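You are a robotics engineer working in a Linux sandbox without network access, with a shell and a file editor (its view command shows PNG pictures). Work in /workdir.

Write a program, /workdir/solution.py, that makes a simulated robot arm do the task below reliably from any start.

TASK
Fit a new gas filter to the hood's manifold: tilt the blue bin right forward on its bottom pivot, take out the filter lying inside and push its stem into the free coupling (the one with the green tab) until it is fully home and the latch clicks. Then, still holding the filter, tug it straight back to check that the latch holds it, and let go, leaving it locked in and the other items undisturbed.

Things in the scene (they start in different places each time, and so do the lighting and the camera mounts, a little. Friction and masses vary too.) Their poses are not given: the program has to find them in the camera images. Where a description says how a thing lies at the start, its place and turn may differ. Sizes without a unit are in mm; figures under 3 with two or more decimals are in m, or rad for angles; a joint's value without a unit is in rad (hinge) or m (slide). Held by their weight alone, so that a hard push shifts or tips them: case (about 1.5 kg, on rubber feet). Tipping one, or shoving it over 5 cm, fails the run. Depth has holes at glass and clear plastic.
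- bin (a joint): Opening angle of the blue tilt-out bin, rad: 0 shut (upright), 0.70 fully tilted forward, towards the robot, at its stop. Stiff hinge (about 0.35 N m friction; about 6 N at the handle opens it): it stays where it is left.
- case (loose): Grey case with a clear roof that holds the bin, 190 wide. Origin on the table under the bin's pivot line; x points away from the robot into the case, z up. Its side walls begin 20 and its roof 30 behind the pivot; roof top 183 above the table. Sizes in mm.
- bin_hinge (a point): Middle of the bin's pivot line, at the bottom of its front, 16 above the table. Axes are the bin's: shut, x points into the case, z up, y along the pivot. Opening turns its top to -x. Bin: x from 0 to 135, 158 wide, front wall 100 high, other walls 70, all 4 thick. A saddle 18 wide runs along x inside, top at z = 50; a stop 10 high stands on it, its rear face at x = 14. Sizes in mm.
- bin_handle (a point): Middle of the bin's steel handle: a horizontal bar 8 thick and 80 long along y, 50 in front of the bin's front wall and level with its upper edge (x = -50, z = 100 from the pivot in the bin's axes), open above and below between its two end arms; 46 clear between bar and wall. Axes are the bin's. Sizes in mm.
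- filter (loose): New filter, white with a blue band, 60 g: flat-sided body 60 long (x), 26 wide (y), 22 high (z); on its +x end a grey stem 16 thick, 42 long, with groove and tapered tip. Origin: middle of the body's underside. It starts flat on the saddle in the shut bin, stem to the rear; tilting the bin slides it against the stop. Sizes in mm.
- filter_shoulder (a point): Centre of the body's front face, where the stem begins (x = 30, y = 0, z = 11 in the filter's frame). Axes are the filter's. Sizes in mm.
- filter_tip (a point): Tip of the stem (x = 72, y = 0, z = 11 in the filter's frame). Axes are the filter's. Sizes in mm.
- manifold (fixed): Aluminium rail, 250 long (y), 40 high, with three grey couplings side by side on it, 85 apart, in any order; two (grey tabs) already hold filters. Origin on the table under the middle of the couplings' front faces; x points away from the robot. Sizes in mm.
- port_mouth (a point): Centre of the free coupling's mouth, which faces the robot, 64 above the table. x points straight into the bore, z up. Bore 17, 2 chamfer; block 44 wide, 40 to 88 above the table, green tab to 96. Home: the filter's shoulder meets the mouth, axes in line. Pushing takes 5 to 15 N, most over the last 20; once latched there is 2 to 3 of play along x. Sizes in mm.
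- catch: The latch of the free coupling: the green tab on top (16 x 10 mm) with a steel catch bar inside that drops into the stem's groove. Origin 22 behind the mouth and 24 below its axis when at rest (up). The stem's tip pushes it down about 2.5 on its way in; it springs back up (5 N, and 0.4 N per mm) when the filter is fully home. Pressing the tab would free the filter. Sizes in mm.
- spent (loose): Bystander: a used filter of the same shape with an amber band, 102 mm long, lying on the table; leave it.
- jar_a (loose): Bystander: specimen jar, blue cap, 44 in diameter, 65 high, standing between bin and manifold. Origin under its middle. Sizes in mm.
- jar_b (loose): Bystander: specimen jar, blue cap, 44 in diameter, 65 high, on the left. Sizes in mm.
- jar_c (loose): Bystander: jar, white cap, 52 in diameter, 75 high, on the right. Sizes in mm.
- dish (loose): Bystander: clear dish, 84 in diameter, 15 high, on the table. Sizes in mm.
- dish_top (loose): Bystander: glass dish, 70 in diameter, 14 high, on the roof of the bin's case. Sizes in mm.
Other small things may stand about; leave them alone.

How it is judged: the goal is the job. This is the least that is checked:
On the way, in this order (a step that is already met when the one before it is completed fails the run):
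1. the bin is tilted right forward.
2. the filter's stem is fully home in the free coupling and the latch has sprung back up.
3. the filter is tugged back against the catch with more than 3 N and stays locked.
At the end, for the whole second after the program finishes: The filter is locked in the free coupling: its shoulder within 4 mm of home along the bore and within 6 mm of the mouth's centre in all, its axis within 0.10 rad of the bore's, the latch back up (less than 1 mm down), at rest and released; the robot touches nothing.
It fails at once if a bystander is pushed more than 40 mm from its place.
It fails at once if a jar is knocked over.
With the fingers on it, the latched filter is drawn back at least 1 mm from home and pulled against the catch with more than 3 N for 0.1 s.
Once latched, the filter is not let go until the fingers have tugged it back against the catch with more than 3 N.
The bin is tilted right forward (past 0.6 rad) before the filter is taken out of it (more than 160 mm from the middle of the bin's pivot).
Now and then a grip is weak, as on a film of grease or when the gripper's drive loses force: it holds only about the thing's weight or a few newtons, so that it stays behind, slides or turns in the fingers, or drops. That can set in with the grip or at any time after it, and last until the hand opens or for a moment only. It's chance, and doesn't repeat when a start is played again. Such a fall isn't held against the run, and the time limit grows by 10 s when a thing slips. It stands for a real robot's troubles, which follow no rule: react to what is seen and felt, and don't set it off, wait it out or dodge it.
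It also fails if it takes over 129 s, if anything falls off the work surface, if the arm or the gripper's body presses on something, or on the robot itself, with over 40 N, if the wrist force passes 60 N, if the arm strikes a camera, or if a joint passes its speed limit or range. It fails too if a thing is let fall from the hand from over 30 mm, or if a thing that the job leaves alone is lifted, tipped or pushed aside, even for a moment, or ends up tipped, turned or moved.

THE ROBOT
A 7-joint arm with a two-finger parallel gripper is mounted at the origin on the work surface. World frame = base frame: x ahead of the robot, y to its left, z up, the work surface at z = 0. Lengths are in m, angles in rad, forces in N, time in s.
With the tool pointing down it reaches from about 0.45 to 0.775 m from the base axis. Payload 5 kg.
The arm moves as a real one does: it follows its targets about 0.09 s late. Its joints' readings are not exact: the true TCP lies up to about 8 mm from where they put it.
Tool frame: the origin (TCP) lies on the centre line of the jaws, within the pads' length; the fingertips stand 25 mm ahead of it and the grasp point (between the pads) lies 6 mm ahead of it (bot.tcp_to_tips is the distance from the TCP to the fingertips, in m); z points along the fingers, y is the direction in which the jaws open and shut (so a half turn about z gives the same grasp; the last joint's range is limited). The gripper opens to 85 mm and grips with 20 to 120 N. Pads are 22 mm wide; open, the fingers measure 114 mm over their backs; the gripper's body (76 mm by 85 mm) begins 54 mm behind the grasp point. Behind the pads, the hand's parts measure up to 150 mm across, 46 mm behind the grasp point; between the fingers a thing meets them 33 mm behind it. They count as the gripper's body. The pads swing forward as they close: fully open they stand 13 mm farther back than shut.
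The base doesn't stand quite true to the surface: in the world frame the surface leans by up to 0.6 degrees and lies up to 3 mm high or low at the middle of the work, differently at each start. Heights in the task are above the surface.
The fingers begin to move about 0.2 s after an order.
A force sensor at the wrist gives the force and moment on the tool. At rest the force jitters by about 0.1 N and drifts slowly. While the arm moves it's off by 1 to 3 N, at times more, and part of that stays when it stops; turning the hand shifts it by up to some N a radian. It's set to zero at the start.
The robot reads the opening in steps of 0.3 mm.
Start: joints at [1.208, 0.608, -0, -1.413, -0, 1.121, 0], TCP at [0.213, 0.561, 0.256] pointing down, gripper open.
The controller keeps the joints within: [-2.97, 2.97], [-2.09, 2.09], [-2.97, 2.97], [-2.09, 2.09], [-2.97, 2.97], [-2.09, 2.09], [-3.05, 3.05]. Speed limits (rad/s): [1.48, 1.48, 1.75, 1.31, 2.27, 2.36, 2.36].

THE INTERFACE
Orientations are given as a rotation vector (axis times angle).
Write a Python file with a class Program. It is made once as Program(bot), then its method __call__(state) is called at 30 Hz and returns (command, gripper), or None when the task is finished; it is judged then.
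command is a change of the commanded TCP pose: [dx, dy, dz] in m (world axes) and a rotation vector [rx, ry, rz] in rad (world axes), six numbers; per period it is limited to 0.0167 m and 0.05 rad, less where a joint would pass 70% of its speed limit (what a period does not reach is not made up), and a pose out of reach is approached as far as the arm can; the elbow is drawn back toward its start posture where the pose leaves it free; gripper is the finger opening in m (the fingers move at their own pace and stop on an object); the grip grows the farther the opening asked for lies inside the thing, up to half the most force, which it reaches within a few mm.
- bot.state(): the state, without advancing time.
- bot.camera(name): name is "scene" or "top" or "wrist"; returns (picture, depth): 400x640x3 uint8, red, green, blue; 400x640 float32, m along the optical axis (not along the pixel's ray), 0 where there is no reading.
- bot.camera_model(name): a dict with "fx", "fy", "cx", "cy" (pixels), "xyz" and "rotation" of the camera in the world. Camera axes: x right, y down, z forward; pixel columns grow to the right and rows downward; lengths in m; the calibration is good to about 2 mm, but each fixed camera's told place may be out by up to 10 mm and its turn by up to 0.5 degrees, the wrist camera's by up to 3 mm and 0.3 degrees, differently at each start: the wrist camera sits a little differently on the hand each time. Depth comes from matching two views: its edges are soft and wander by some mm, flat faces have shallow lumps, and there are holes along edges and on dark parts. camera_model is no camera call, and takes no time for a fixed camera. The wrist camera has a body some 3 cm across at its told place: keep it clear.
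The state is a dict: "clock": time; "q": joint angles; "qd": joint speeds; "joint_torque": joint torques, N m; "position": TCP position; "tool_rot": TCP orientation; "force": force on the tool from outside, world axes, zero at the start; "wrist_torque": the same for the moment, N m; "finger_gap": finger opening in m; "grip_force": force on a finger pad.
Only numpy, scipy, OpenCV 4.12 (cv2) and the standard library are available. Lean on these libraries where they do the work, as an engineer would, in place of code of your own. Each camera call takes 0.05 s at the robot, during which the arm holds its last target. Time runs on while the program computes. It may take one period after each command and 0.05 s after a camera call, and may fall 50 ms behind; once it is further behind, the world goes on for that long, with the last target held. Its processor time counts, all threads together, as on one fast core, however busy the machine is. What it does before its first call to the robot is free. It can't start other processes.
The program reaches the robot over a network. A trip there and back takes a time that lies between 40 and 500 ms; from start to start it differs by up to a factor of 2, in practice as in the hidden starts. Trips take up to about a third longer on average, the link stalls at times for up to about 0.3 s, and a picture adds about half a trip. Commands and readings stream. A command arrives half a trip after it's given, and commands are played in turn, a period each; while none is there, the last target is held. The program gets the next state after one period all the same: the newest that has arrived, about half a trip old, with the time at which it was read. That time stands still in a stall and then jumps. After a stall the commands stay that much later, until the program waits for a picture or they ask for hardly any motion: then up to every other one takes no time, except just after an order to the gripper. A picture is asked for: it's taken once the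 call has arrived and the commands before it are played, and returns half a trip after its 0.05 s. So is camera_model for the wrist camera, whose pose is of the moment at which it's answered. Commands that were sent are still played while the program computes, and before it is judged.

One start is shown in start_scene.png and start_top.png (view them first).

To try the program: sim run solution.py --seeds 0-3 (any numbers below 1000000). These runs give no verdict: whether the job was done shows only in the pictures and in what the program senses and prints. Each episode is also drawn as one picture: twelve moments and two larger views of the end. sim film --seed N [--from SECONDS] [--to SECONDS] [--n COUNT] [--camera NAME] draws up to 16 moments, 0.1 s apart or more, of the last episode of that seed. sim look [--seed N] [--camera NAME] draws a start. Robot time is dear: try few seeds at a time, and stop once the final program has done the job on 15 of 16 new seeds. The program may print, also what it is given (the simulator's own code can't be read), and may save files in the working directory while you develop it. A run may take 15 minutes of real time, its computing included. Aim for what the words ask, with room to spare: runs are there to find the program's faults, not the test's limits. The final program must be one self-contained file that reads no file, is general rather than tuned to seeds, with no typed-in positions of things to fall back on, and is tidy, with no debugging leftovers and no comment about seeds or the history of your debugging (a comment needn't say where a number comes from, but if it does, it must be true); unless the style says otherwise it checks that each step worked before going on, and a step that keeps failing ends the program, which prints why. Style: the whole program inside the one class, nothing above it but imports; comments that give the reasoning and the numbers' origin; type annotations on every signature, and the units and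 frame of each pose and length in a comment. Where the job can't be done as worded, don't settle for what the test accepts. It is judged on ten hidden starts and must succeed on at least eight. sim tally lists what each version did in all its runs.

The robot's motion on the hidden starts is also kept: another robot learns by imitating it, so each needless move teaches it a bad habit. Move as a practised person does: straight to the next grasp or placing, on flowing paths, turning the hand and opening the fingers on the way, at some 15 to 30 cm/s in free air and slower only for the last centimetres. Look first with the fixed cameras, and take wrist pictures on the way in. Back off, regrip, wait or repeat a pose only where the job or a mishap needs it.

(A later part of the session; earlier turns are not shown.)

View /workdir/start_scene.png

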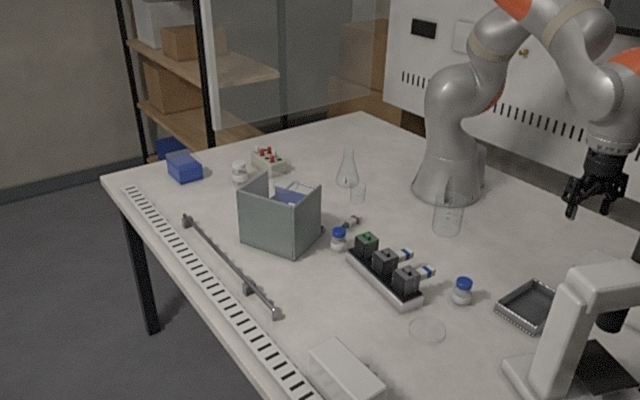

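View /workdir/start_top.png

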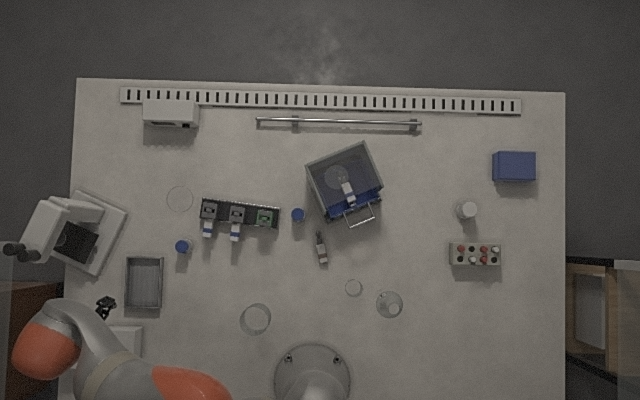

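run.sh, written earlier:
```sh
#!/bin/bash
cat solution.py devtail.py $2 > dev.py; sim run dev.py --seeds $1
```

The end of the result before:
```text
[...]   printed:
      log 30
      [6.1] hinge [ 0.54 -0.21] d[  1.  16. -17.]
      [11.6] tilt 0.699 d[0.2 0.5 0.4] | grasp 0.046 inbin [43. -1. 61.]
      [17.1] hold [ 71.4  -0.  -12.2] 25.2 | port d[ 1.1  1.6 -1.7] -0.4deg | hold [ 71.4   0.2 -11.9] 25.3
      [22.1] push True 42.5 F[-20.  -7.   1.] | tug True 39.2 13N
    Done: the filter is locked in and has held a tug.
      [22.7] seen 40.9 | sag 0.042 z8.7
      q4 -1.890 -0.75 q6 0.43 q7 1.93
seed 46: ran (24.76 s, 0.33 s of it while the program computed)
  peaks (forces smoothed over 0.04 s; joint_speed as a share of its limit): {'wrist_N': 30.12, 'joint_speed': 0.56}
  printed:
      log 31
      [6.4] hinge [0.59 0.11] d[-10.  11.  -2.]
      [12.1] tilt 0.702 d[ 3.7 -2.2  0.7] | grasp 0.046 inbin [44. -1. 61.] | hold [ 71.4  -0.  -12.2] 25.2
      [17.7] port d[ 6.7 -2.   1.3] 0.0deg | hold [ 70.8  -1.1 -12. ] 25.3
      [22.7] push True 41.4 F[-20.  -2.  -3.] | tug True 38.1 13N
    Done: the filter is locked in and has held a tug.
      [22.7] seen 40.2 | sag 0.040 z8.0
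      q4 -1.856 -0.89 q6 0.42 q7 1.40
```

```bash
cd /workdir; sim run solution.py --seeds 1000-1007
```

```text
seed 1000: ran (26.58 s, 0.32 s of it while the program computed)
  peaks (forces smoothed over 0.04 s; joint_speed as a share of its limit): {'wrist_N': 27.64, 'joint_speed': 0.58}
  printed:
    At 12.6 s the grip went weak; gripping again.
    Done: the filter is locked in and has held a tug.
seed 1001: ran (23.37 s, 0.3 s of it while the program computed)
  peaks (forces smoothed over 0.04 s; joint_speed as a share of its limit): {'wrist_N': 32.47, 'joint_speed': 0.56}
  printed:
    Done: the filter is locked in and has held a tug.
seed 1002: ran (26.64 s, 0.3 s of it while the program computed)
  peaks (forces smoothed over 0.04 s; joint_speed as a share of its limit): {'wrist_N': 28.92, 'joint_speed': 0.53}
  printed:
    Done: the filter is locked in and has held a tug.
seed 1003: ran (24.91 s, 0.28 s of it while the program computed)
  peaks (forces smoothed over 0.04 s; joint_speed as a share of its limit): {'wrist_N': 29.34, 'joint_speed': 0.49}
  printed:
    Done: the filter is locked in and has held a tug.
seed 1004: ran (26.81 s, 0.3 s of it while the program computed)
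  peaks (forces smoothed over 0.04 s; joint_speed as a share of its limit): {'wrist_N': 27.43, 'joint_speed': 0.57}
  printed:
    Done: the filter is locked in and has held a tug.
seed 1005: ran (23.72 s, 0.33 s of it while the program computed)
  peaks (forces smoothed over 0.04 s; joint_speed as a share of its limit): {'wrist_N': 29.2, 'joint_speed': 0.56}
  printed:
    Done: the filter is locked in and has held a tug.
seed 1006: ran (28.82 s, 0.34 s of it while the program computed)
  peaks (forces smoothed over 0.04 s; joint_speed as a share of its limit): {'wrist_N': 27.39, 'joint_speed': 0.54}
  printed:
    Done: the filter is locked in and has held a tug.
seed 1007: ran (28.14 s, 0.33 s of it while the program computed)
  peaks (forces smoothed over 0.04 s; joint_speed as a share of its limit): {'wrist_N': 26.55, 'joint_speed': 0.53}
  printed:
    Done: the filter is locked in and has held a tug.
seed 1000 drawn, picture: /workdir/pics/film_59_1000.png
seed 1001 drawn, picture: /workdir/pics/film_59_1001.png
seed 1002 drawn, picture: /workdir/pics/film_59_1002.png
seed 1003 drawn, picture: /workdir/pics/film_59_1003.png
seed 1004 drawn, picture: /workdir/pics/film_59_1004.png
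seed 1005 drawn, picture: /workdir/pics/film_59_1005.png
seed 1006 drawn, picture: /workdir/pics/film_59_1006.png
seed 1007 drawn, picture: /workdir/pics/film_59_1007.png
8 run
```

```bash
cd /workdir; sim run solution.py --seeds 1008-1015 | grep -v drawn; cat > sheet.py <<'E'
import cv2,numpy as np,glob,sys,subprocess
for j,rng in enumerate((range(1000,1008),range(1008,1016))):
    o=[]
    for s in rng:
        f=cv2.imread(sorted(glob.glob(f'pics/film_*_{s}.png'))[-1]); b=f[675:]
        st=cv2.imread(subprocess.run(f'sim look --seed {s} --camera top',shell=True,capture_output=True,text=True).stdout.split()[-1])
        st=cv2.resize(st,(720,450),interpolation=cv2.INTER_CUBIC)[:,60:660]
        o.append(np.hstack([cv2.resize(b[:,:600],(333,250)),st[110:360,100:540],b[110:360,700:1140]]))
    cv2.imwrite(f's{j}.png',np.vstack(o))
E
python3 sheet.py
```

View /workdir/s0.png

View /workdir/s1.png

```text
seed 1008: ran (24.92 s, 0.33 s of it while the program computed)
  peaks (forces smoothed over 0.04 s; joint_speed as a share of its limit): {'wrist_N': 31.83, 'joint_speed': 0.55}
  printed:
    Done: the filter is locked in and has held a tug.
seed 1009: ran (23.96 s, 0.32 s of it while the program computed)
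  peaks (forces smoothed over 0.04 s; joint_speed as a share of its limit): {'wrist_N': 31.75, 'joint_speed': 0.54}
  printed:
    Done: the filter is locked in and has held a tug.
seed 1010: ran (24.41 s, 0.31 s of it while the program computed)
  peaks (forces smoothed over 0.04 s; joint_speed as a share of its limit): {'wrist_N': 28.53, 'joint_speed': 0.47}
  printed:
    Done: the filter is locked in and has held a tug.
seed 1011: ran (28.05 s, 0.31 s of it while the program computed)
  peaks (forces smoothed over 0.04 s; joint_speed as a share of its limit): {'wrist_N': 33.04, 'joint_speed': 0.48}
  printed:
    Done: the filter is locked in and has held a tug.
seed 1012: ran (23.11 s, 0.29 s of it while the program computed)
  peaks (forces smoothed over 0.04 s; joint_speed as a share of its limit): {'wrist_N': 27.29, 'joint_speed': 0.55}
  printed:
    Done: the filter is locked in and has held a tug.
seed 1013: ran (24.19 s, 0.3 s of it while the program computed)
  peaks (forces smoothed over 0.04 s; joint_speed as a share of its limit): {'wrist_N': 28.41, 'joint_speed': 0.57}
  printed:
    Done: the filter is locked in and has held a tug.
seed 1014: ran (26.44 s, 0.33 s of it while the program computed)
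  peaks (forces smoothed over 0.04 s; joint_speed as a share of its limit): {'wrist_N': 28.33, 'joint_speed': 0.47}
  printed:
    Done: the filter is locked in and has held a tug.
seed 1015: ran (23.77 s, 0.33 s of it while the program computed)
  peaks (forces smoothed over 0.04 s; joint_speed as a share of its limit): {'wrist_N': 29.76, 'joint_speed': 0.56}
  printed:
    Done: the filter is locked in and has held a tug.
8 run
```

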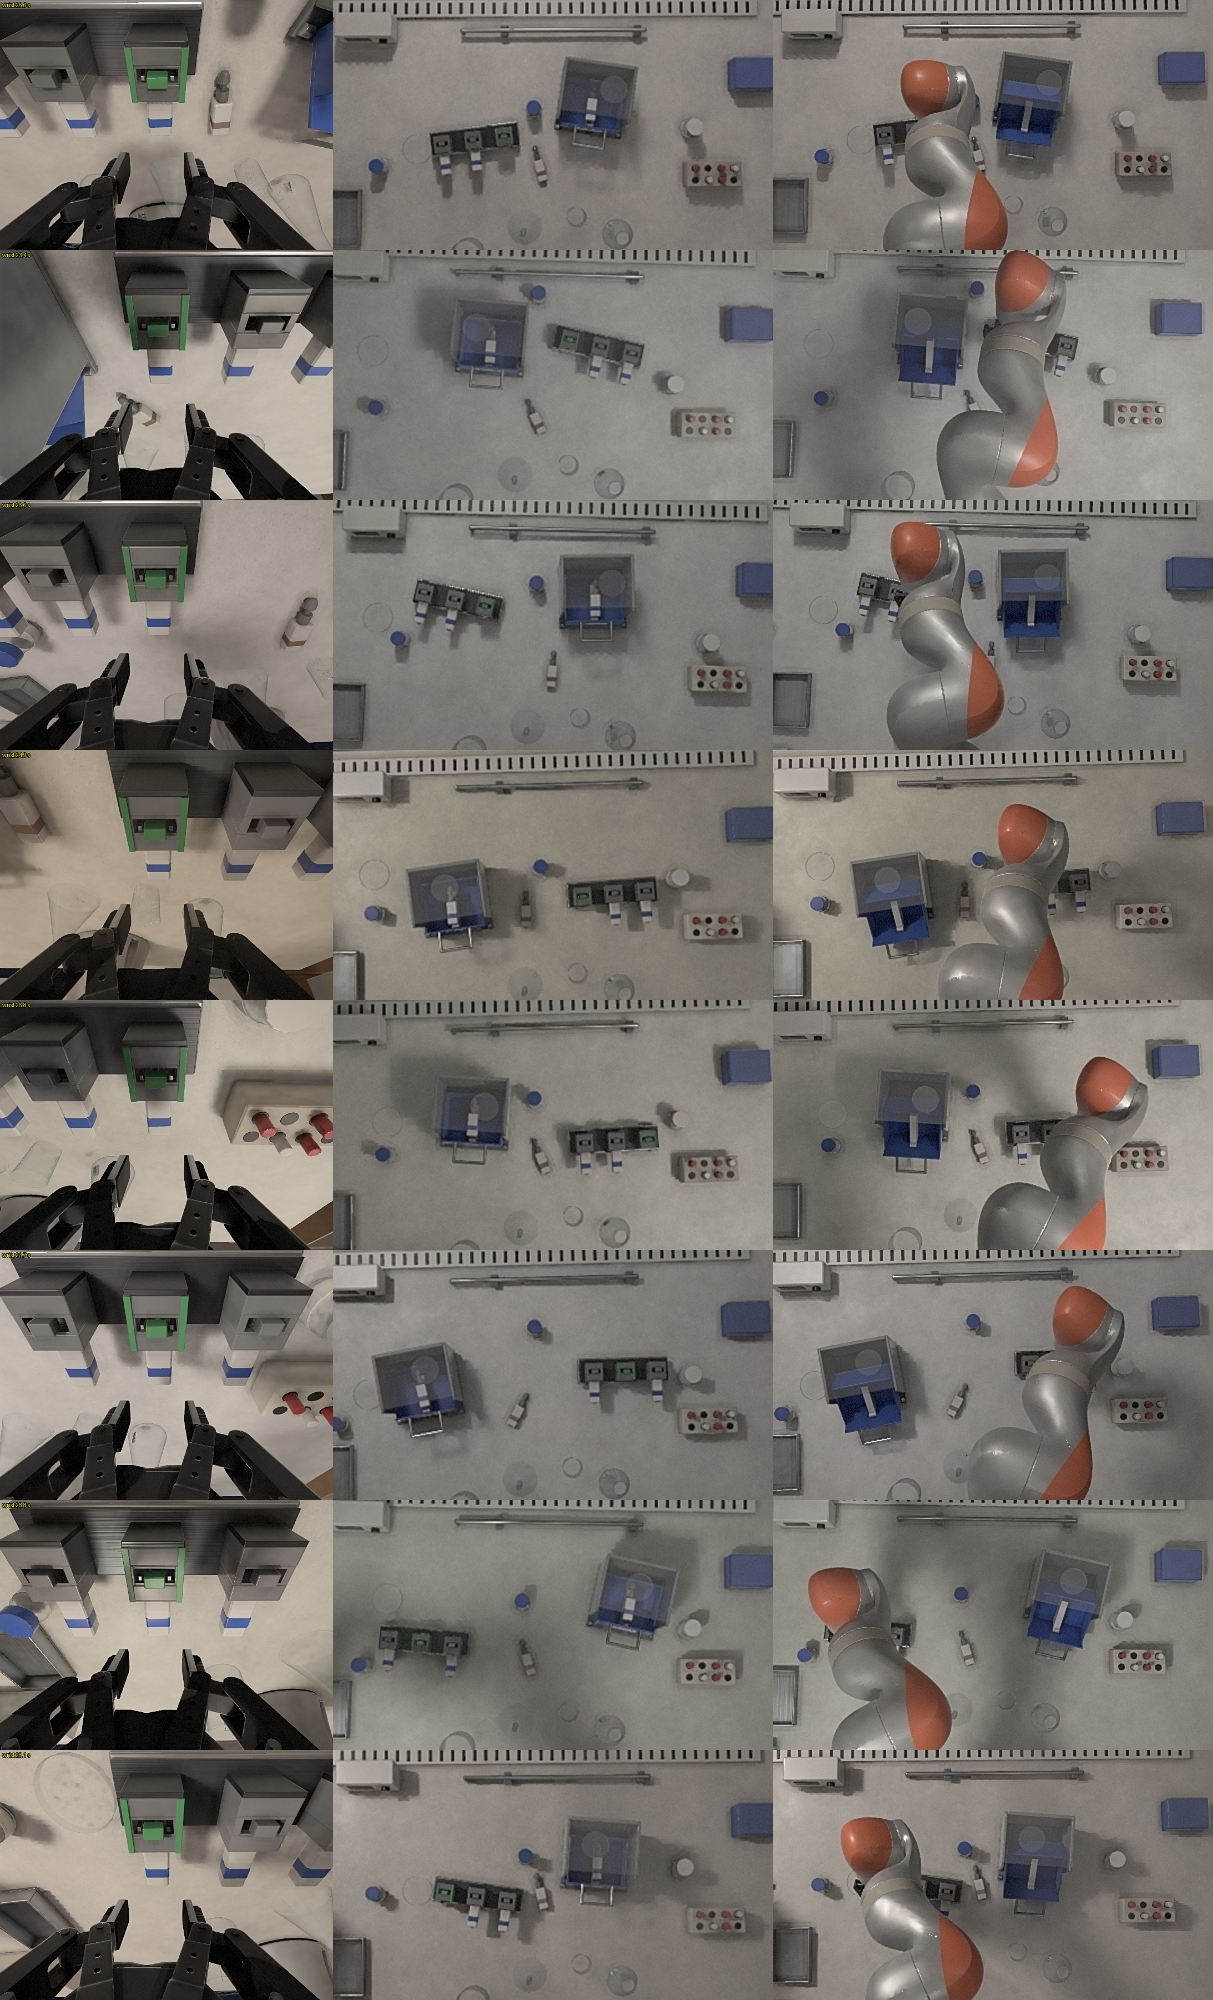

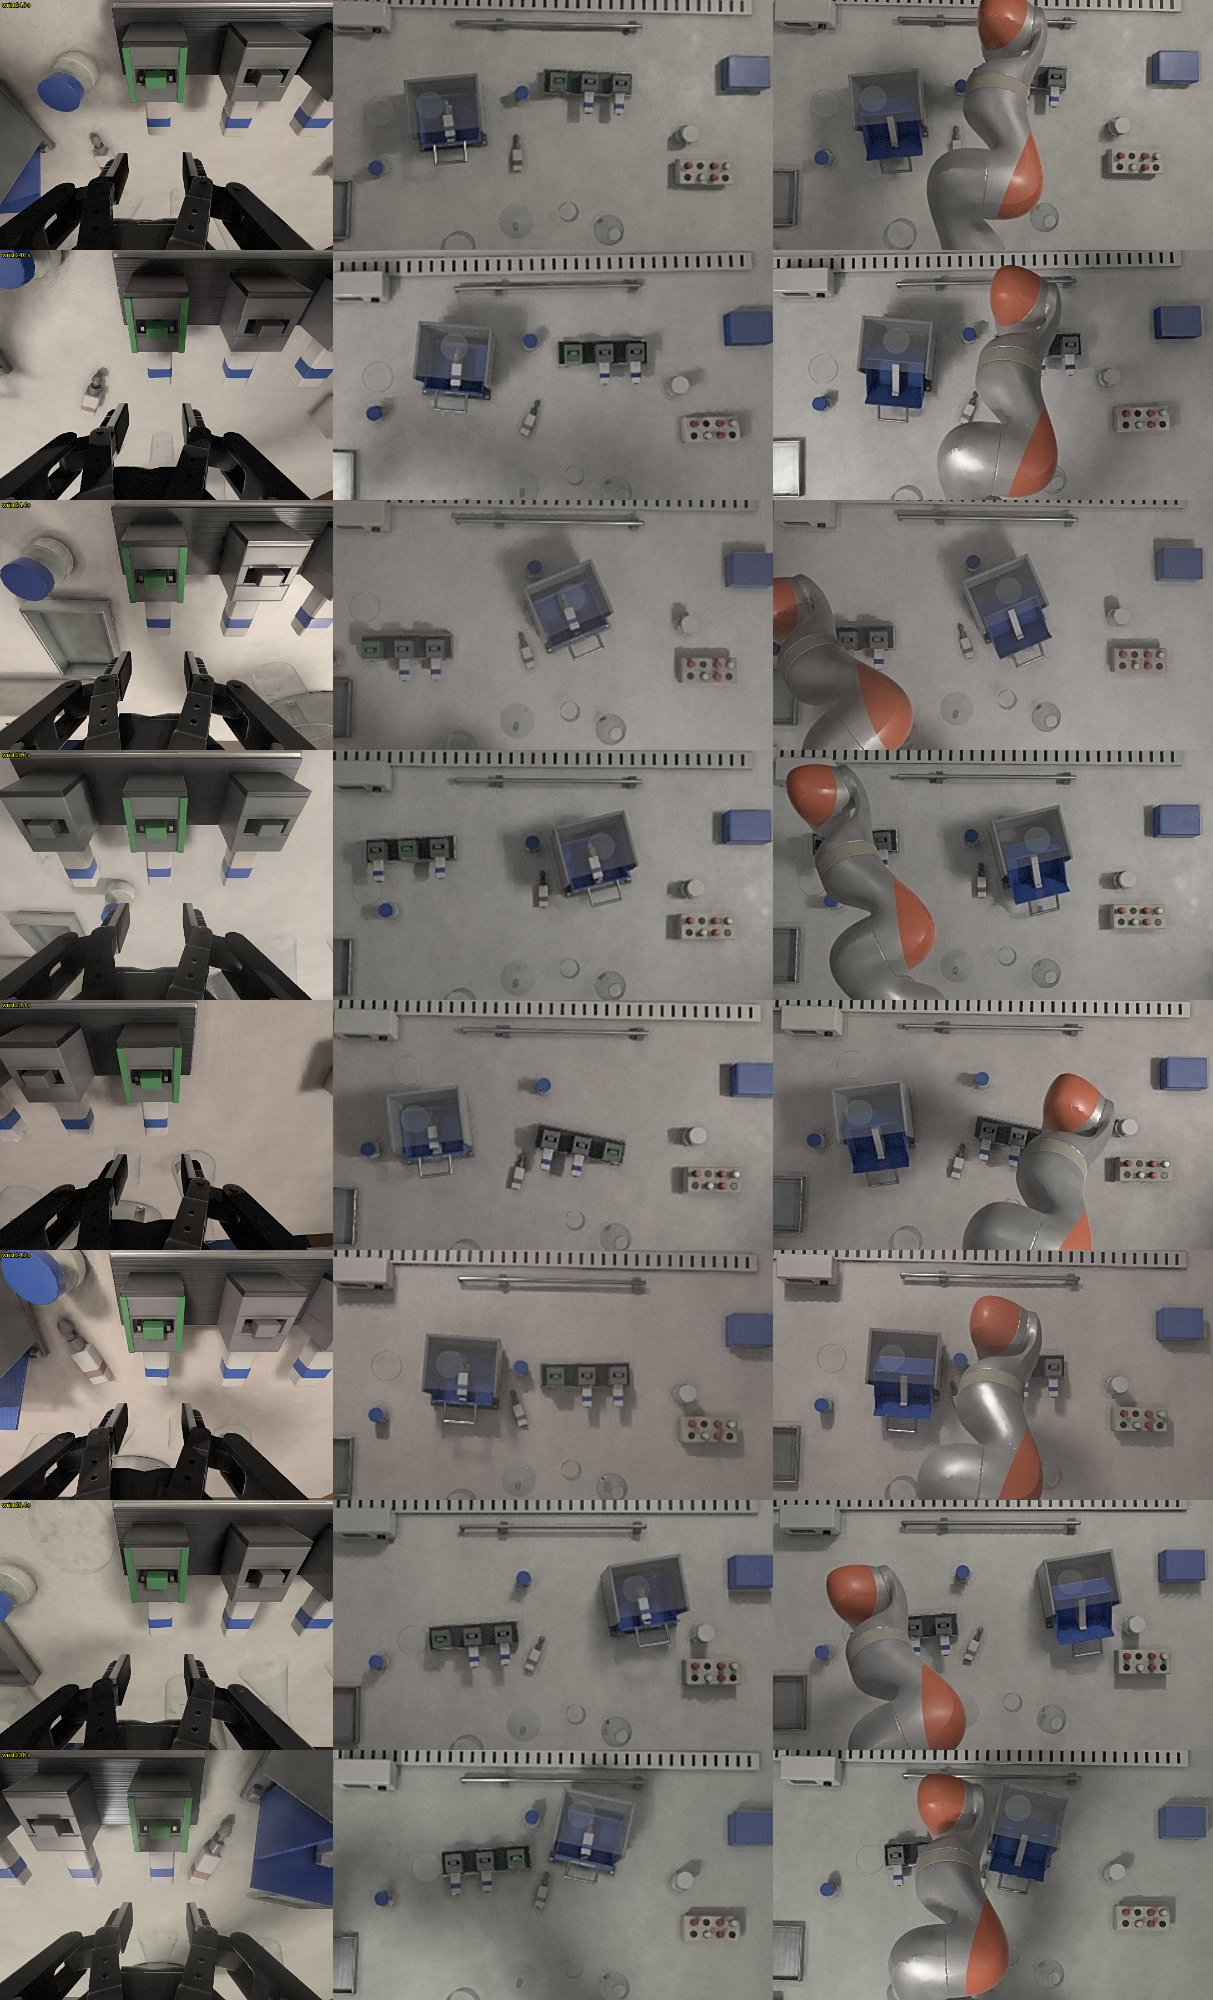

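```bash
cd /workdir && sim tally | tail -60; python3 -m py_compile solution.py && echo compiled; wc -l solution.py; head -30 solution.py
```

```text
versions 1-9: 31 runs
version 10, dev.py: 3 runs, on seeds 8-10; peak wrist force 68 N, highest fall 106 mm, largest shift of a thing to be left alone 29 mm
version 11, dev.py: 2 runs, on seeds 8,10; peak wrist force 77 N, highest fall 119 mm, largest shift of a thing to be left alone 48 mm
version 12, dev.py: 1 runs, on seeds 12; peak wrist force 22 N, highest fall 1 mm, largest shift of a thing to be left alone 8 mm
version 13, dev.py: 1 runs, on seeds 13; peak wrist force 61 N, highest fall 0 mm, largest shift of a thing to be left alone 6 mm
version 14, dev.py: 4 runs, on seeds 13,36,49,65; peak wrist force 31 N, highest fall 26 mm, largest shift of a thing to be left alone 1 mm
version 15, dev.py: 1 runs, on seeds 49; peak wrist force 28 N, highest fall 1 mm, largest shift of a thing to be left alone 0 mm
version 16, dev.py: 1 runs, on seeds 42; peak wrist force 30 N, highest fall 0 mm, largest shift of a thing to be left alone 1 mm
version 17, dev.py: 1 runs, on seeds 51; peak wrist force 34 N, highest fall 0 mm, largest shift of a thing to be left alone 2 mm
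version 18, dev.py: 1 runs, on seeds 15; peak wrist force 27 N, highest fall 0 mm, largest shift of a thing to be left alone 5 mm
version 19, dev.py: 2 runs, on seeds 16-17; peak wrist force 28 N, highest fall 140 mm, largest shift of a thing to be left alone 1 mm
version 20, dev.py: 3 runs, on seeds 20,35,46; peak wrist force 37 N, highest fall 0 mm, largest shift of a thing to be left alone 1 mm
version 21, solution.py as it stands: 16 runs, on seeds 1000-1015; peak wrist force 33 N, highest fall 1 mm, largest shift of a thing to be left alone 4 mm
compiled
1080 solution.py
from itertools import product
from typing import Any, Callable, Generator, Optional, Sequence

import cv2
import numpy as np
from scipy.interpolate import BSpline
from scipy.optimize import least_squares
from scipy.spatial import KDTree
from scipy.spatial.transform import Rotation


class Program:
    """Tilts the bin open, takes out the filter, latches it in the green coupling and tugs it.

    Lengths are in m, angles in rad, forces in N and times in s; tables that end in "/ 1000" are
    written in mm. A pose is a 4x4 matrix, in the world frame unless its comment names another.
    The frames are:
      tool    at the TCP, z along the fingers, y across the jaws, the wrist camera on its +x side
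      hinge   middle of the bin's pivot, x into the case, z up; "bin" is this frame, tilted
      filter  centre of the body (on the stem's axis), x along the stem, y across the 26 mm width
      port    centre of the free coupling's mouth, x into the bore, z up
    "Depth" of the stem is its tip's x in the port frame. The job is a generator that yields one
    command a period. A shape is a table of rounded boxes: x from, to, y from, to, z from, to, radius.
    """

    Steps = Generator[tuple[np.ndarray, float], None, Any]

    class Failure(Exception):
        """The job cannot go on."""
```

```bash
cd /workdir && sim --help; sim tally --help; ls -lt | head -70; cat run.sh; cat devtail.py
```

```bash
cd /workdir && sed -n 30,420p solution.py
```

```bash
cd /workdir && sed -n 420,760p solution.py
```

```bash
cd /workdir && sed -n 760,1080p solution.py
```

```text
usage: sim [-h] {run,look,film,tally} ...

positional arguments:
  {run,look,film,tally}

options:
  -h, --help            show this help message and exit
usage: sim tally [-h] [program]

positional arguments:
  program

options:
  -h, --help  show this help message and exit
total 14600
drwxr-xr-x 2 agent agent    4096 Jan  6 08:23 __pycache__
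-rw-r--r-- 1 agent agent 3866460 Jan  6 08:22 s1.png
drwxr-xr-x 2 agent agent    4096 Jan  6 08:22 pics
-rw-r--r-- 1 agent agent 3885584 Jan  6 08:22 s0.png
-rw-r--r-- 1 agent agent     566 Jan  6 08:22 sheet.py
drwxr-xr-x 2 agent agent    4096 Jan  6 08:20 data
-rw-r--r-- 1 agent agent   69834 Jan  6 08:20 dev.py
-rw-r--r-- 1 agent agent   66657 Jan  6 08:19 solution.py
-rw-r--r-- 1 agent agent     470 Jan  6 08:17 f_stay.py
-rw-r--r-- 1 agent agent     392 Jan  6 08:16 fb.py
-rw-r--r-- 1 agent agent     395 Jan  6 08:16 fa.py
-rw-r--r-- 1 agent agent     373 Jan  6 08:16 f_weak.py
-rw-r--r-- 1 agent agent 2118323 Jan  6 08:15 m.png
-rw-r--r-- 1 agent agent     383 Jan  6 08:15 t14.py
-rw-r--r-- 1 agent agent    3177 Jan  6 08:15 devtail.py
-rw-r--r-- 1 agent agent     419 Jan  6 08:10 t13.py
-rw-r--r-- 1 agent agent    1032 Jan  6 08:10 t12.py
-rw-r--r-- 1 agent agent    1100 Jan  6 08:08 t11.py
-rw-r--r-- 1 agent agent     312 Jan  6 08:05 t10.py
-rw-r--r-- 1 agent agent    1658 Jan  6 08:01 t9.py
-rw-r--r-- 1 agent agent  746134 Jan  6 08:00 c.png
-rw-r--r-- 1 agent agent  736886 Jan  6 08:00 b.png
-rw-r--r-- 1 agent agent 1517174 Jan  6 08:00 a.png
-rw-r--r-- 1 agent agent     506 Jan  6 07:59 f_drop.py
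-rw-r--r-- 1 agent agent     306 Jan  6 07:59 ed.py
-rw-r--r-- 1 agent agent    1059 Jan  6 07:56 t8.py
-rw-r--r-- 1 agent agent     424 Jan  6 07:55 t7.py
-rw-r--r-- 1 agent agent    2666 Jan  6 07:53 u.py
-rw-r--r-- 1 agent agent     456 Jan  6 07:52 t6.py
-rw-r--r-- 1 agent agent     673 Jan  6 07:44 t5.py
-rwxr-xr-x 1 agent agent      78 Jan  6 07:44 run.sh
-rw-r--r-- 1 agent agent     528 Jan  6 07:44 t4.py
-rw-r--r-- 1 agent agent    1333 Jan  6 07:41 t3.py
-rw-r--r-- 1 agent agent 1090445 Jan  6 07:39 m2.png
-rw-r--r-- 1 agent agent     882 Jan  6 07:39 t2.py
-rw-r--r-- 1 agent agent    1992 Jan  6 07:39 ex1.py
-rw-r--r-- 1 agent agent    1242 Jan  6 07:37 t1.py
-rw-r--r-- 1 agent agent     441 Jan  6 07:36 grab.py
-rw-r--r-- 1 agent agent  367339 Jan  1  1970 start_scene.png
-rw-r--r-- 1 agent agent  342831 Jan  1  1970 start_top.png
#!/bin/bash
cat solution.py devtail.py $2 > dev.py; sim run dev.py --seeds $1

import pickle, os, traceback
np.set_printoptions(precision=4, suppress=True, linewidth=170)
Base = Program
class Program(Base):
    def __init__(s, bot):
        s.LOG=[]; s.PICS=[]; s.N=[]; s.phase=''; super().__init__(bot)
        k=0
        while True:
            try: s.F=open(f'data/r{k}.pkl','xb'); break
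            except FileExistsError: k+=1
        print('  log',k)
    def digest(s, picture, depth, lens, camera):
        s.PICS.append(dict(im=picture, depth=depth, lens=lens, camera=camera, state=s.state, target=s.target.copy(), opening=s.opening,
            **{k:np.copy(getattr(s,k)) for k in ('hinge','tilt','port','tip_in_hand','taken_y','tall') if hasattr(s,k)}))
        super().digest(picture, depth, lens, camera)
    def look(s):
        T=s.target; yield from super().look()
        e=np.linalg.norm(T[:3,3]-s.target[:3,3])
        if e>.0005: s.N.append(f'LOST {e*1e3:.1f}')
    def find_handle(s):
        h=s.hinge; super().find_handle(); s.N.append(f'hinge {s.hinge[:2,3].round(2)} d{(s.local(h,s.hinge[:3,3])*1e3).round(0)}')
    def find_tilt(s):
        h=s.hinge; super().find_tilt(); s.N.append(f'tilt {s.tilt:.3f} d{(s.local(h,s.hinge[:3,3])*1e3).round(1)}')
    def find_port(s):
        h=s.port; super().find_port(); s.N.append(f'port d{(s.local(h,s.port[:3,3])*1e3).round(1)} {np.degrees(s.port[:3,0]@h[:3,1]):.1f}deg')
    def note_hold(s,p):
        super().note_hold(p); s.N.append(f'hold {(s.tip_in_hand[:3,3]*1e3).round(1)} {np.degrees(s.lean()):.1f}')
    def seen_depth(s,x):
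        d=super().seen_depth(x); s.N.append(f'seen {d*1e3:.1f}')
        q=s.local(s.port,s.points[s.solid]); q=q[(q[:,0]>-.055)&(q[:,0]<-.02)&(abs(q[:,1])<.008)&(abs(q[:,2]-.008)<.008)]
        if len(q)>50: s.N.append(f'sag {np.polyfit(q[:,0],q[:,2],1)[0]:.3f} z{np.median(q[:,2])*1e3:.1f}')
        return d
    def plan_grasp(s,p):
        g,o=super().plan_grasp(p); s.N.append(f'grasp {o} inbin {(s.local(s.bin_pose(),p[:3,3])*1e3).round(0)}'); return g,o
    def push(s):
        s.phase='push'; r=yield from super().push(); F=(s.state['force']-s.rest_force)@s.port[:3,:3]; s.N.append(f'push {r} {s.depth_at(s.tool())*1e3:.1f} F{F.round(0)}'); s.phase=''; return r
    def tug(s,o):
        s.phase='tug'; r=yield from super().tug(o); s.N.append(f'tug {r} {s.depth_at(s.tool())*1e3:.1f} {s.pull():.0f}N'); s.phase=''; return r
    def plan_entry(s):
        r=super().plan_entry()
        if s.askew.any() or not r: s.N.append(f'ASKEW {r} {s.askew.round(2)}')
        return r
    def fault(s, r): return r
    def __call__(s, st):
        s.LOG.append((st, s.target.copy(), s.opening, s.port.copy(), s.tip_in_hand, s.hinge))
        try: r = super().__call__(st)
        except Exception: print(traceback.format_exc()); r = None
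        pickle.dump((s.LOG[-1], s.PICS), s.F); s.F.flush(); s.PICS=[]
        if s.N and (r is None or len(s.LOG)%150==0): print(f"  [{st['clock']:.1f}]",' | '.join(s.N)); s.N=[]
        if r is None:
            Q=np.array([l[0]['q'] for l in s.LOG])
            print(f'  q4 {Q[:,3].min():.3f} {Q[:,3].max():.2f} q6 {Q[:,5].min():.2f} q7 {abs(Q[:,6]).max():.2f}')
            return None
        return s.fault(r)
```

```text

    class Mishap(Exception):
        """The filter slipped, fell or jammed; another try may work."""

    PERIOD = 1 / 30
    TRIES = 7  # a fresh try takes about 12 s of the 129

    # The arm. Its lengths were checked against the joint and TCP readings.
    DOWN = np.diag([1.0, -1.0, -1.0, 1.0])  # turns a z-up frame into a tool pointing down
    SHOULDER = np.array([0.0, 0.0, 0.36])  # world
    UPPER_ARM, FOREARM, WRIST_TO_TCP = 0.42, 0.40, 0.2744
    REACH = (0.42, 0.805)  # shoulder to wrist; the elbow's limit is at 0.412, a straight arm 0.82
    BRISK, CAREFUL = 0.28, 0.18  # m/s in free air; the second for the wide turns that a mishap may need

    # The bin, in its own frame. Sizes are the task's; the saddle's length and the stop's
    # thickness are estimates from wrist pictures.
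    BIN_STOP = 0.70
    PIVOT_HEIGHT = 0.016  # above the table
    HANDLE = np.array([-0.050, 0.0, 0.100])
    BIN_FRONT = np.array([[-54, -46, -44, 44, 96, 104, 4],  # bar
                          [-54, 4, -44, -36, 96, 104, 4],  # its arms
                          [-54, 4, 36, 44, 96, 104, 4],
                          [0, 4, -79, 79, 0, 100, 0]]) / 1000  # front wall
    BIN = np.vstack([BIN_FRONT, np.array([[0, 135, -79, 79, 0, 4, 0],  # floor
                                          [0, 135, -79, -75, 0, 70, 0],  # side and rear walls
                                          [0, 135, 75, 79, 0, 70, 0],
                                          [131, 135, -79, 79, 0, 70, 0],
                                          [4, 95, -9, 9, 0, 50, 0],  # saddle
                                          [4, 14, -9, 9, 50, 60, 0]]) / 1000])  # stop
    BIN_INSIDE = np.vstack([BIN_FRONT[:3], np.array([[-26, 4, -99, 99, -26, 100, 0],
                                                     [-26, 135, -99, 99, -26, 4, 0],
                                                     [-26, 135, -99, -75, -26, 70, 0],
                                                     [-26, 135, 75, 99, -26, 70, 0]]) / 1000])  # see find_tilt()
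    OVER_CASE = 0.24  # world z of the TCP at which fingers and filter clear the roof's dish (0.197)

    # The filter, in its own frame. The band's middle and the stem's profile (x, radius) were
    # measured in wrist pictures.
    BODY = np.array([[-30, 30, -13, 13, -11, 11, 2]]) / 1000
    STEM = np.array([[30, 46, 46.5, 56.5, 57, 62, 72], [8, 8, 4.5, 4.5, 8, 8, 4]]) / 1000
    TIP_X = 0.072
    BAND_X = -0.0075
    QUARTER_ROLL = np.array([[1, 0, 0, 0], [0, 0, -1, 0], [0, 1, 0, 0], [0, 0, 0, 1.0]])  # about the stem
    ON_SADDLE = (0.044, 0, 0.061)  # bin frame: the body's centre when it rests against the stop
    GRIP = 0.015  # an opening far enough inside the body to give the full 60 N
    # The hand leans over the stem by this much. Square to the filter in the tilted bin, the wrist
    # would come too near the shoulder; much more lean would bring the hand down on the coupling.
    LEAN = 0.44

    # The coupling.
    PORT_HEIGHT = 0.064  # of the bore above the table
    STRIP_Z = 0.0253  # port frame: top of the two green strips along the block's edges, measured
    HOME = 0.042  # depth of the stem when the shoulder meets the mouth
    # How far the stem may be askew (rad) at each depth. Its short head turns in the bore like a ball
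    # and the groove leaves 4 mm of room; from 26 mm on the thick root leaves only 0.5 mm. Nose down
    # it must be straight sooner, or the tip stubs on the catch bar 22 mm in.
    ASKEW_DEPTHS = (0.008, 0.015, 0.020, 0.023, 0.028, 0.038)
    MOST_PITCH = (0.34, 0.2, 0.07, 0.025, 0, 0)
    MOST_YAW = (0.34, 0.2, 0.16, 0.12, 0.05, 0)

    # Set by survey().
    wrist_lens: dict  # the wrist camera's fx, fy, cx, cy, in pixels
    wrist_mount: np.ndarray  # its pose in the tool frame
    taken_y: np.ndarray  # port frame: y of the two filters already fitted
    tall: np.ndarray  # tops of standing things, as offsets from the port in world axes
    clutter: KDTree  # world x, y of all that is on the table
    # Set by digest(): the last picture's camera and table, and its per-pixel arrays.
    lens: dict
    camera: np.ndarray  # pose
    table: np.ndarray  # a pose in the table's surface, z square to it
    depth: np.ndarray  # along the optical axis
    rays: np.ndarray  # world axes, per m of depth
    points: np.ndarray  # world
    heights: np.ndarray  # above the table; NaN without depth
    greenness: np.ndarray
    green: np.ndarray  # this and the next three are masks
    blue: np.ndarray
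    solid: np.ndarray  # not on a step in depth
    beyond_hand: np.ndarray  # farther along the tool's z than the fingertips

    def __init__(self, bot: Any) -> None:
        self.bot = bot
        self.state = bot.state()
        self.target = self.tool()  # tool pose last commanded
        self.opening = 0.085  # finger opening last commanded
        self.rest_force = np.zeros(3)  # world; what the sensor reads when nothing is touched
        self.hinge = self.port = np.eye(4)  # both are found by survey()
        self.tilt = 0.0  # the bin's opening angle
        self.tip_in_hand = np.eye(4)  # tool frame: the held filter's axes at the tip of its stem
        self.askew = np.zeros(2)  # the filter's slant at entry, as shares of MOST_PITCH and MOST_YAW
        self.steps = self.job()

    def __call__(self, state: dict) -> Optional[tuple[np.ndarray, float]]:
        self.state = state
        try:
            return next(self.steps)
        except StopIteration:
            print("Done: the filter is locked in and has held a tug.")
        except self.Failure as why:
            print(f"Giving up: {why}.")
        return None

    # ------------------------------------------------------------------ the job

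    def job(self) -> Steps:
        self.survey()
        yield from self.open_bin()
        for _ in range(self.TRIES):
            try:
                loose = not self.holding()
                if loose:
                    yield from self.pick((yield from self.search()))
                if self.in_bore():
                    yield from self.glide([self.at_depth(self.depth_at(self.target))], 0.05)
                else:
                    yield from self.present(just_picked=loose)
                yield from self.lock()
                yield from self.release()
                return
            except self.Mishap as why:
                print(f"At {self.state['clock']:.1f} s {why}; trying again.")
                if not self.holding():
                    self.opening = 0.06
                    yield from self.pause(0.5)  # a fallen filter comes to rest
                    yield from self.look()
        raise self.Failure(f"the filter was not locked in after {self.TRIES} tries")

    def open_bin(self) -> Steps:
        """Pulls the handle round its arc; ends with a picture of the filter from above its grasp."""
        self.opening = 0.028  # 10 mm to spare on each side of the bar
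        view = self.within_reach(self.raised(self.handle_arc()[0], 0.085))
        yield from self.glide([self.raised(view, 0.05), view])
        yield from self.look()
        self.find_handle()
        for _ in range(self.TRIES):
            arc = self.handle_arc()
            self.opening = 0.028
            over = self.within_reach(self.raised(arc[0], max(self.target[2, 3] - arc[0][2, 3] - 0.02, 0.04)))
            # 1.5 mm inside the bar is a light grip (20 N, measured): the bar can turn in it as the bin tilts.
            yield from self.glide([over, self.raised(arc[0], 0.03), arc[0]], 0.16, opening=0.0065)
            yield from self.wait(lambda: self.state["finger_gap"] < 0.010)
            if self.state["finger_gap"] < 0.010:
                # The fingers open only a little at the end: the front wall then leans close to them.
                yield from self.glide(arc[1:], 0.07, opening=0.013)
                yield from self.wait(lambda: self.state["finger_gap"] > 0.010)
            else:
                yield from self.let_go(0.032)
            view = self.bin_view()
            midway = self.between(self.target, view, 0.3)
            midway[2, 3] = view[2, 3]
            yield from self.glide([self.raised(self.target, 0.045), midway, view], opening=0.046, opening_at=0.5)
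            yield from self.look()
            self.find_tilt()
            if self.tilt > self.BIN_STOP - 0.05:
                return
            print(f"The bin is tilted only {self.tilt:.2f} rad; pulling again.")
        raise self.Failure("the bin does not tilt right forward")

    def search(self) -> Steps:
        """Returns the loose filter's pose: from the last picture or, failing that, from higher up."""
        places = (self.target[:3, 3], self.world(self.hinge, np.array([-0.07, 0, 0])),
                  self.world(self.port, np.array([-0.07, 0, 0])))  # world
        pose = self.find_loose_filter()
        for x, y, _ in places:
            if pose is None:
                view = self.within_reach(self.pose((x, y, self.OVER_CASE), (0, 0, np.arctan2(y, x))) @ self.DOWN)
                yield from self.glide([*self.overhead(view), view], self.CAREFUL)
                yield from self.look()
                pose = self.find_loose_filter()
        if pose is None:
            raise self.Failure("the filter is nowhere to be seen")
        return pose

    def pick(self, pose: np.ndarray) -> Steps:
        """Grips the filter that lies at `pose`."""
        grasp, self.opening = self.plan_grasp(pose)
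        if np.linalg.norm((grasp - self.target)[:2, 3]) > 0.04 or np.abs(grasp - self.target)[:3, :3].max() > 0.3:
            # Seen from afar or askew, it is placed again from above the grasp.
            view = self.within_reach(self.before(grasp, 0.09))
            yield from self.glide([*self.overhead(view), view], self.CAREFUL)
            yield from self.look()
            closer = self.find_loose_filter()
            if closer is not None and np.linalg.norm((closer - pose)[:3, 3]) < 0.02:
                closer = min(self.rolls(closer), key=lambda rolled: np.linalg.norm(rolled - pose))
                pose, grasp = closer, closer @ np.linalg.inv(pose) @ grasp
        height = self.target[2, 3] - grasp[2, 3]
        route = [self.before(grasp, max(height - 0.01, 0.04)), self.before(grasp, 0.03), grasp]
        yield from self.glide(route, 0.16, opening=self.GRIP)
        yield from self.grip()
        self.note_hold(pose)

    def present(self, just_picked: bool) -> Steps:
        """Carries the filter to the coupling and lines it up, its tip 2 mm short of the mouth."""
        # One picture on the way in shows both the stem and the coupling, so the errors of the
        # joint readings and of the camera's mount all but cancel. For it the hand is nearly upright,
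        # so that the camera sees past the tip, and the filter's rear end 90 mm up, above any jar.
        views = [self.port @ self.pose((-0.004, 0, 0.065), (0, -pitch, 0)) @ np.linalg.inv(self.tip_in_hand)
                 for pitch in np.linspace(np.clip(self.lean() - 0.19, 0, 0.3), 0, 6)]
        view = next(filter(self.reachable, views), self.within_reach(views[-1]))
        route, speed = (self.out_of_bin(view), self.BRISK) if self.in_bin() else (self.overhead(view), self.CAREFUL)
        start = self.target

        def weak_at_lift_off() -> bool:
            return just_picked and not self.firm() and np.linalg.norm(self.target[:3, 3] - start[:3, 3]) < 0.012

        for _ in range(self.TRIES):
            if (yield from self.glide([*route, view], speed, carrying=True, until=weak_at_lift_off, lift_off=True)):
                break
            # The filter has hardly left its seat. The fingers open before the hand goes back down:
            # if they have slid off it and closed, they would otherwise land on it.
            print(f"At {self.state['clock']:.1f} s the grip went weak; gripping again.")
            yield from self.let_go(0.036)
            yield from self.glide([start], opening=self.GRIP)
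            yield from self.grip()
        else:
            raise self.Failure("the grip keeps going weak")
        yield from self.look()
        self.check_hold()
        self.rest_force = self.state["force"]
        self.find_port()
        expected = self.tip_in_hand[:3, 3]
        seen = self.find_held_filter()
        # In a firm grip the tip is within about 1 mm of where it was gripped; 5 mm is a slip.
        slipped = not seen or np.linalg.norm((self.tip_in_hand[:3, 3] - expected)[::2]) > 0.005
        if slipped or not self.firm() or not self.plan_entry():
            yield from self.set_down(seen)
            raise self.Mishap("the filter sat badly in the fingers and was put down")
        route = [self.raised(self.at_depth(-0.010), 0.035), self.at_depth(-0.011), self.at_depth(-0.002)]
        if not (yield from self.glide(route, 0.14, carrying=True, until=lambda: not self.firm())):
            raise self.Mishap("the grip faltered")

    def lock(self) -> Steps:
        """Pushes the filter home and tugs it; a picture tells what to do if either is not felt."""
        for _ in range(self.TRIES):
            if (yield from self.push()) and (yield from self.tug(0)):
                return
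            depth = yield from self.inspect()
            # A filter that may have latched (3 mm of play, 2 of doubt) is tugged before all else.
            if depth > self.HOME - 0.005:
                if (yield from self.tug(max(self.HOME - depth, 0))):
                    return
                depth = yield from self.inspect()
            # The stem's thick root, 26 mm from the tip, must be well in the bore before it can be let go.
            if not depth > 0.031:
                yield from self.withdraw(depth)
            print(f"At {self.state['clock']:.1f} s the stem is {depth * 1000:.0f} mm in, not proved locked; regripping.")
            yield from self.let_go(0.032)
            yield from self.glide([self.at_depth(depth)], 0.05, opening=self.GRIP)
            yield from self.grip()
        raise self.Failure("the latch does not hold the filter")

    def push(self) -> Steps:
        """Pushes along the bore; returns whether the shoulder was felt to meet the mouth."""
        # Readings come up to half a second late, too late to stop on force alone. But the arm gives
        # about 1 mm per 12 N (measured), so the target's lead over the last reading bounds the force.
        depth = self.depth_at(self.target)
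        # How far the way is free once the tip is in the mouth; less is known after a regrip in the bore.
        free = self.HOME + 0.001 if depth < 0 else self.HOME - 0.004
        deadline = self.state["clock"] + 10
        while self.state["clock"] < deadline and self.holding():
            felt = self.depth_at(self.tool())
            if -self.pull() > 20:  # more than the 15 N that sliding in may take
                return felt > self.HOME - 0.004
            entering = felt < 0.007  # until then the tip may yet strike the block
            wedged = np.linalg.norm(self.state["force"] - self.rest_force) > 30
            if felt > self.HOME + 0.004 or wedged or (entering and not self.firm()):
                break
            limit = felt + 0.004 if entering else max(free, felt + 0.0026)
            inside = 0.012 if self.askew.any() else 0.03  # m/s; slower while the hand has to turn as well
            speed = np.interp(depth, (0.008, 0.014, 0.033, 0.040), (0.009, inside, inside, 0.007))
            depth = max(depth, min(depth + speed * self.PERIOD, limit, self.HOME + 0.005))
            yield self.step(self.at_depth(depth))
        return False

    def tug(self, out: float) -> Steps:
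        """Draws back the filter, now `out` short of home; returns whether the catch stopped it."""
        home, depth = self.depth_at(self.tool()) + out, self.depth_at(self.target)
        slack_at = start = self.state["clock"]
        while self.state["clock"] < start + 5 and self.holding():
            felt = self.depth_at(self.tool())
            if felt < home - 0.006:  # twice the play: the filter or the fingers are sliding
                break
            # 10 N leaves well over 3 N for the catch after the bore's drag (about 2 N, measured);
            # before the play is taken up, only more than any drag (15 N) counts.
            if self.pull() < (10 if felt < home - 0.0015 else 16):
                slack_at = self.state["clock"]
                # The target goes 4.2 mm back (the play and some 12 N), then leads by 1.8 mm at most.
                depth = min(depth, max(depth - 0.012 * self.PERIOD, min(home - 0.0042, felt - 0.0018)))
            elif self.state["clock"] > slack_at + 0.2:
                return True
            yield self.step(self.at_depth(depth))
        return False

    def inspect(self) -> Steps:
        """Takes the load off the filter and returns its stem's depth as seen, or NaN."""
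        self.check_hold()
        felt = self.depth_at(self.tool())
        yield from self.glide([self.at_depth(felt)])
        yield from self.look()
        # Two failed tugs slide the fingers back by some 16 mm; a greater depth is a misreading.
        return np.minimum(self.seen_depth(felt), felt + 0.018)

    def withdraw(self, depth: float) -> Steps:
        """Draws a stem that stuck at `depth` (NaN if unseen) 15 mm clear of the mouth; ends the try."""
        slid = self.depth_at(self.target) - depth
        yield from self.glide([self.at_depth(np.clip(np.nan_to_num(slid), 0, 0.02) - 0.015)], 0.05, carrying=True)
        if abs(slid) < 0.003 and self.firm():
            raise self.Mishap("the stem jammed")
        yield from self.look()
        yield from self.set_down(self.find_held_filter())
        raise self.Mishap("the filter slid in the fingers and was put down")

    def release(self) -> Steps:
        """Eases off the tug, lets go, lifts the hand clear and checks that the filter stayed."""
        # Easing off takes up the play again, so the filter is left close to home.
        yield from self.glide([self.at_depth(self.depth_at(self.tool()) + 0.0024)], opening=0.038)
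        yield from self.let_go(0.038)
        yield from self.glide([self.within_reach(self.raised(self.target, 0.06))], 0.2, opening=0.046)
        yield from self.look()
        if not self.seen_depth(self.HOME) > self.HOME - 0.006:  # 3 mm of play, 3 of doubt
            raise self.Mishap("the filter was not home when let go")

    def set_down(self, seen: bool) -> Steps:
        """Lays a badly held filter on a free patch of table, to be gripped afresh."""
        self.check_hold()
        # Unseen, it is taken to hang from the pads. The hand levels it as far as it can lean; the
        # rest of the droop goes as the hand swings down about the tip, which rests on the table.
        tip = self.tip_in_hand[:3, 3] if seen else np.array([0, 0, 0.095])  # tool frame
        held_lean = self.lean() if seen else -np.pi / 2
        lean = np.clip(held_lean, 0, self.LEAN)
        pads = np.array([0, 0, self.bot.tcp_to_tips - 0.012])  # tool frame: where the filter pivots
        length = np.linalg.norm(tip - pads)
        # The pads' height at the end: the body (up to 13 mm below its axis) is then 4 mm off the
        # table, and the fingertips clear. Unseen, 35 mm suits any hold and is a fall of 25 at most.
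        height = max(self.local(self.tip_in_hand, pads)[2] + 0.017, 0.021) if seen else 0.035
        for spot in self.free_spots():
            route = [spot @ self.pose((length * (1 - np.cos(droop)), 0, height + length * np.sin(droop)), (0, lean, 0))
                     @ self.DOWN @ self.pose(-pads) for droop in np.linspace(np.clip(lean - held_lean, 0, np.pi / 2), 0, 4)]
            if all(map(self.reachable, route)):
                break
        else:
            raise self.Failure("there is no free place to put the filter down")
        yield from self.glide([*self.overhead(route[0]), self.raised(route[0], 0.03), *route], 0.1, carrying=True)
        yield from self.let_go(0.046)
        yield from self.glide([self.raised(self.target, 0.09)], 0.2)

    # ------------------------------------------------------------------ the fingers

    def holding(self) -> bool:
        """Whether something of the filter's width (22 or 26 mm) keeps the closing fingers apart."""
        return self.opening == self.GRIP and 0.018 < self.state["finger_gap"] < 0.030

    def firm(self) -> bool:
        """Whether the filter is held with over half of the full grip."""
        return self.holding() and self.state["grip_force"] > 30

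    def check_hold(self) -> None:
        if not self.holding():
            raise self.Mishap("the filter left the fingers")

    def grip(self) -> Steps:
        """Closes on the filter between the fingers, and again if the grip is weak."""
        for _ in range(self.TRIES):
            self.opening = self.GRIP
            self.rest_force = self.state["force"]
            yield from self.wait(self.firm)
            if self.firm():
                return
            if not self.holding():
                yield from self.let_go(0.046)
                yield from self.glide([self.within_reach(self.before(self.target, 0.07))], 0.16)
                raise self.Mishap("the fingers missed the filter")
            print(f"At {self.state['clock']:.1f} s the grip is weak; gripping again.")
            yield from self.let_go(0.032)
        raise self.Failure("the gripper does not grip firmly")

    def let_go(self, opening: float) -> Steps:
        """Opens the fingers and waits until they are 2 mm clear of each side of the body."""
        self.opening = opening
        yield from self.wait(lambda: self.state["finger_gap"] > 0.030)
        if self.state["finger_gap"] <= 0.030:
            raise self.Failure("the fingers do not open")

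    def note_hold(self, pose: np.ndarray) -> None:
        """Records how the filter at `pose` sits in the hand. The pads keep it square to the jaws."""
        tip = np.linalg.inv(self.target) @ pose @ self.pose((self.TIP_X, 0, 0))  # tool frame
        axis = tip[:3, 0] * (1, 0, 1)
        self.tip_in_hand = self.frame(tip[:3, 3], axis, np.cross(axis, (0, -1, 0)))

    def lean(self) -> float:
        """How far the hand leans over the stem when the held filter is level."""
        return float(np.arctan2(-self.tip_in_hand[2, 0], self.tip_in_hand[0, 0]))
```

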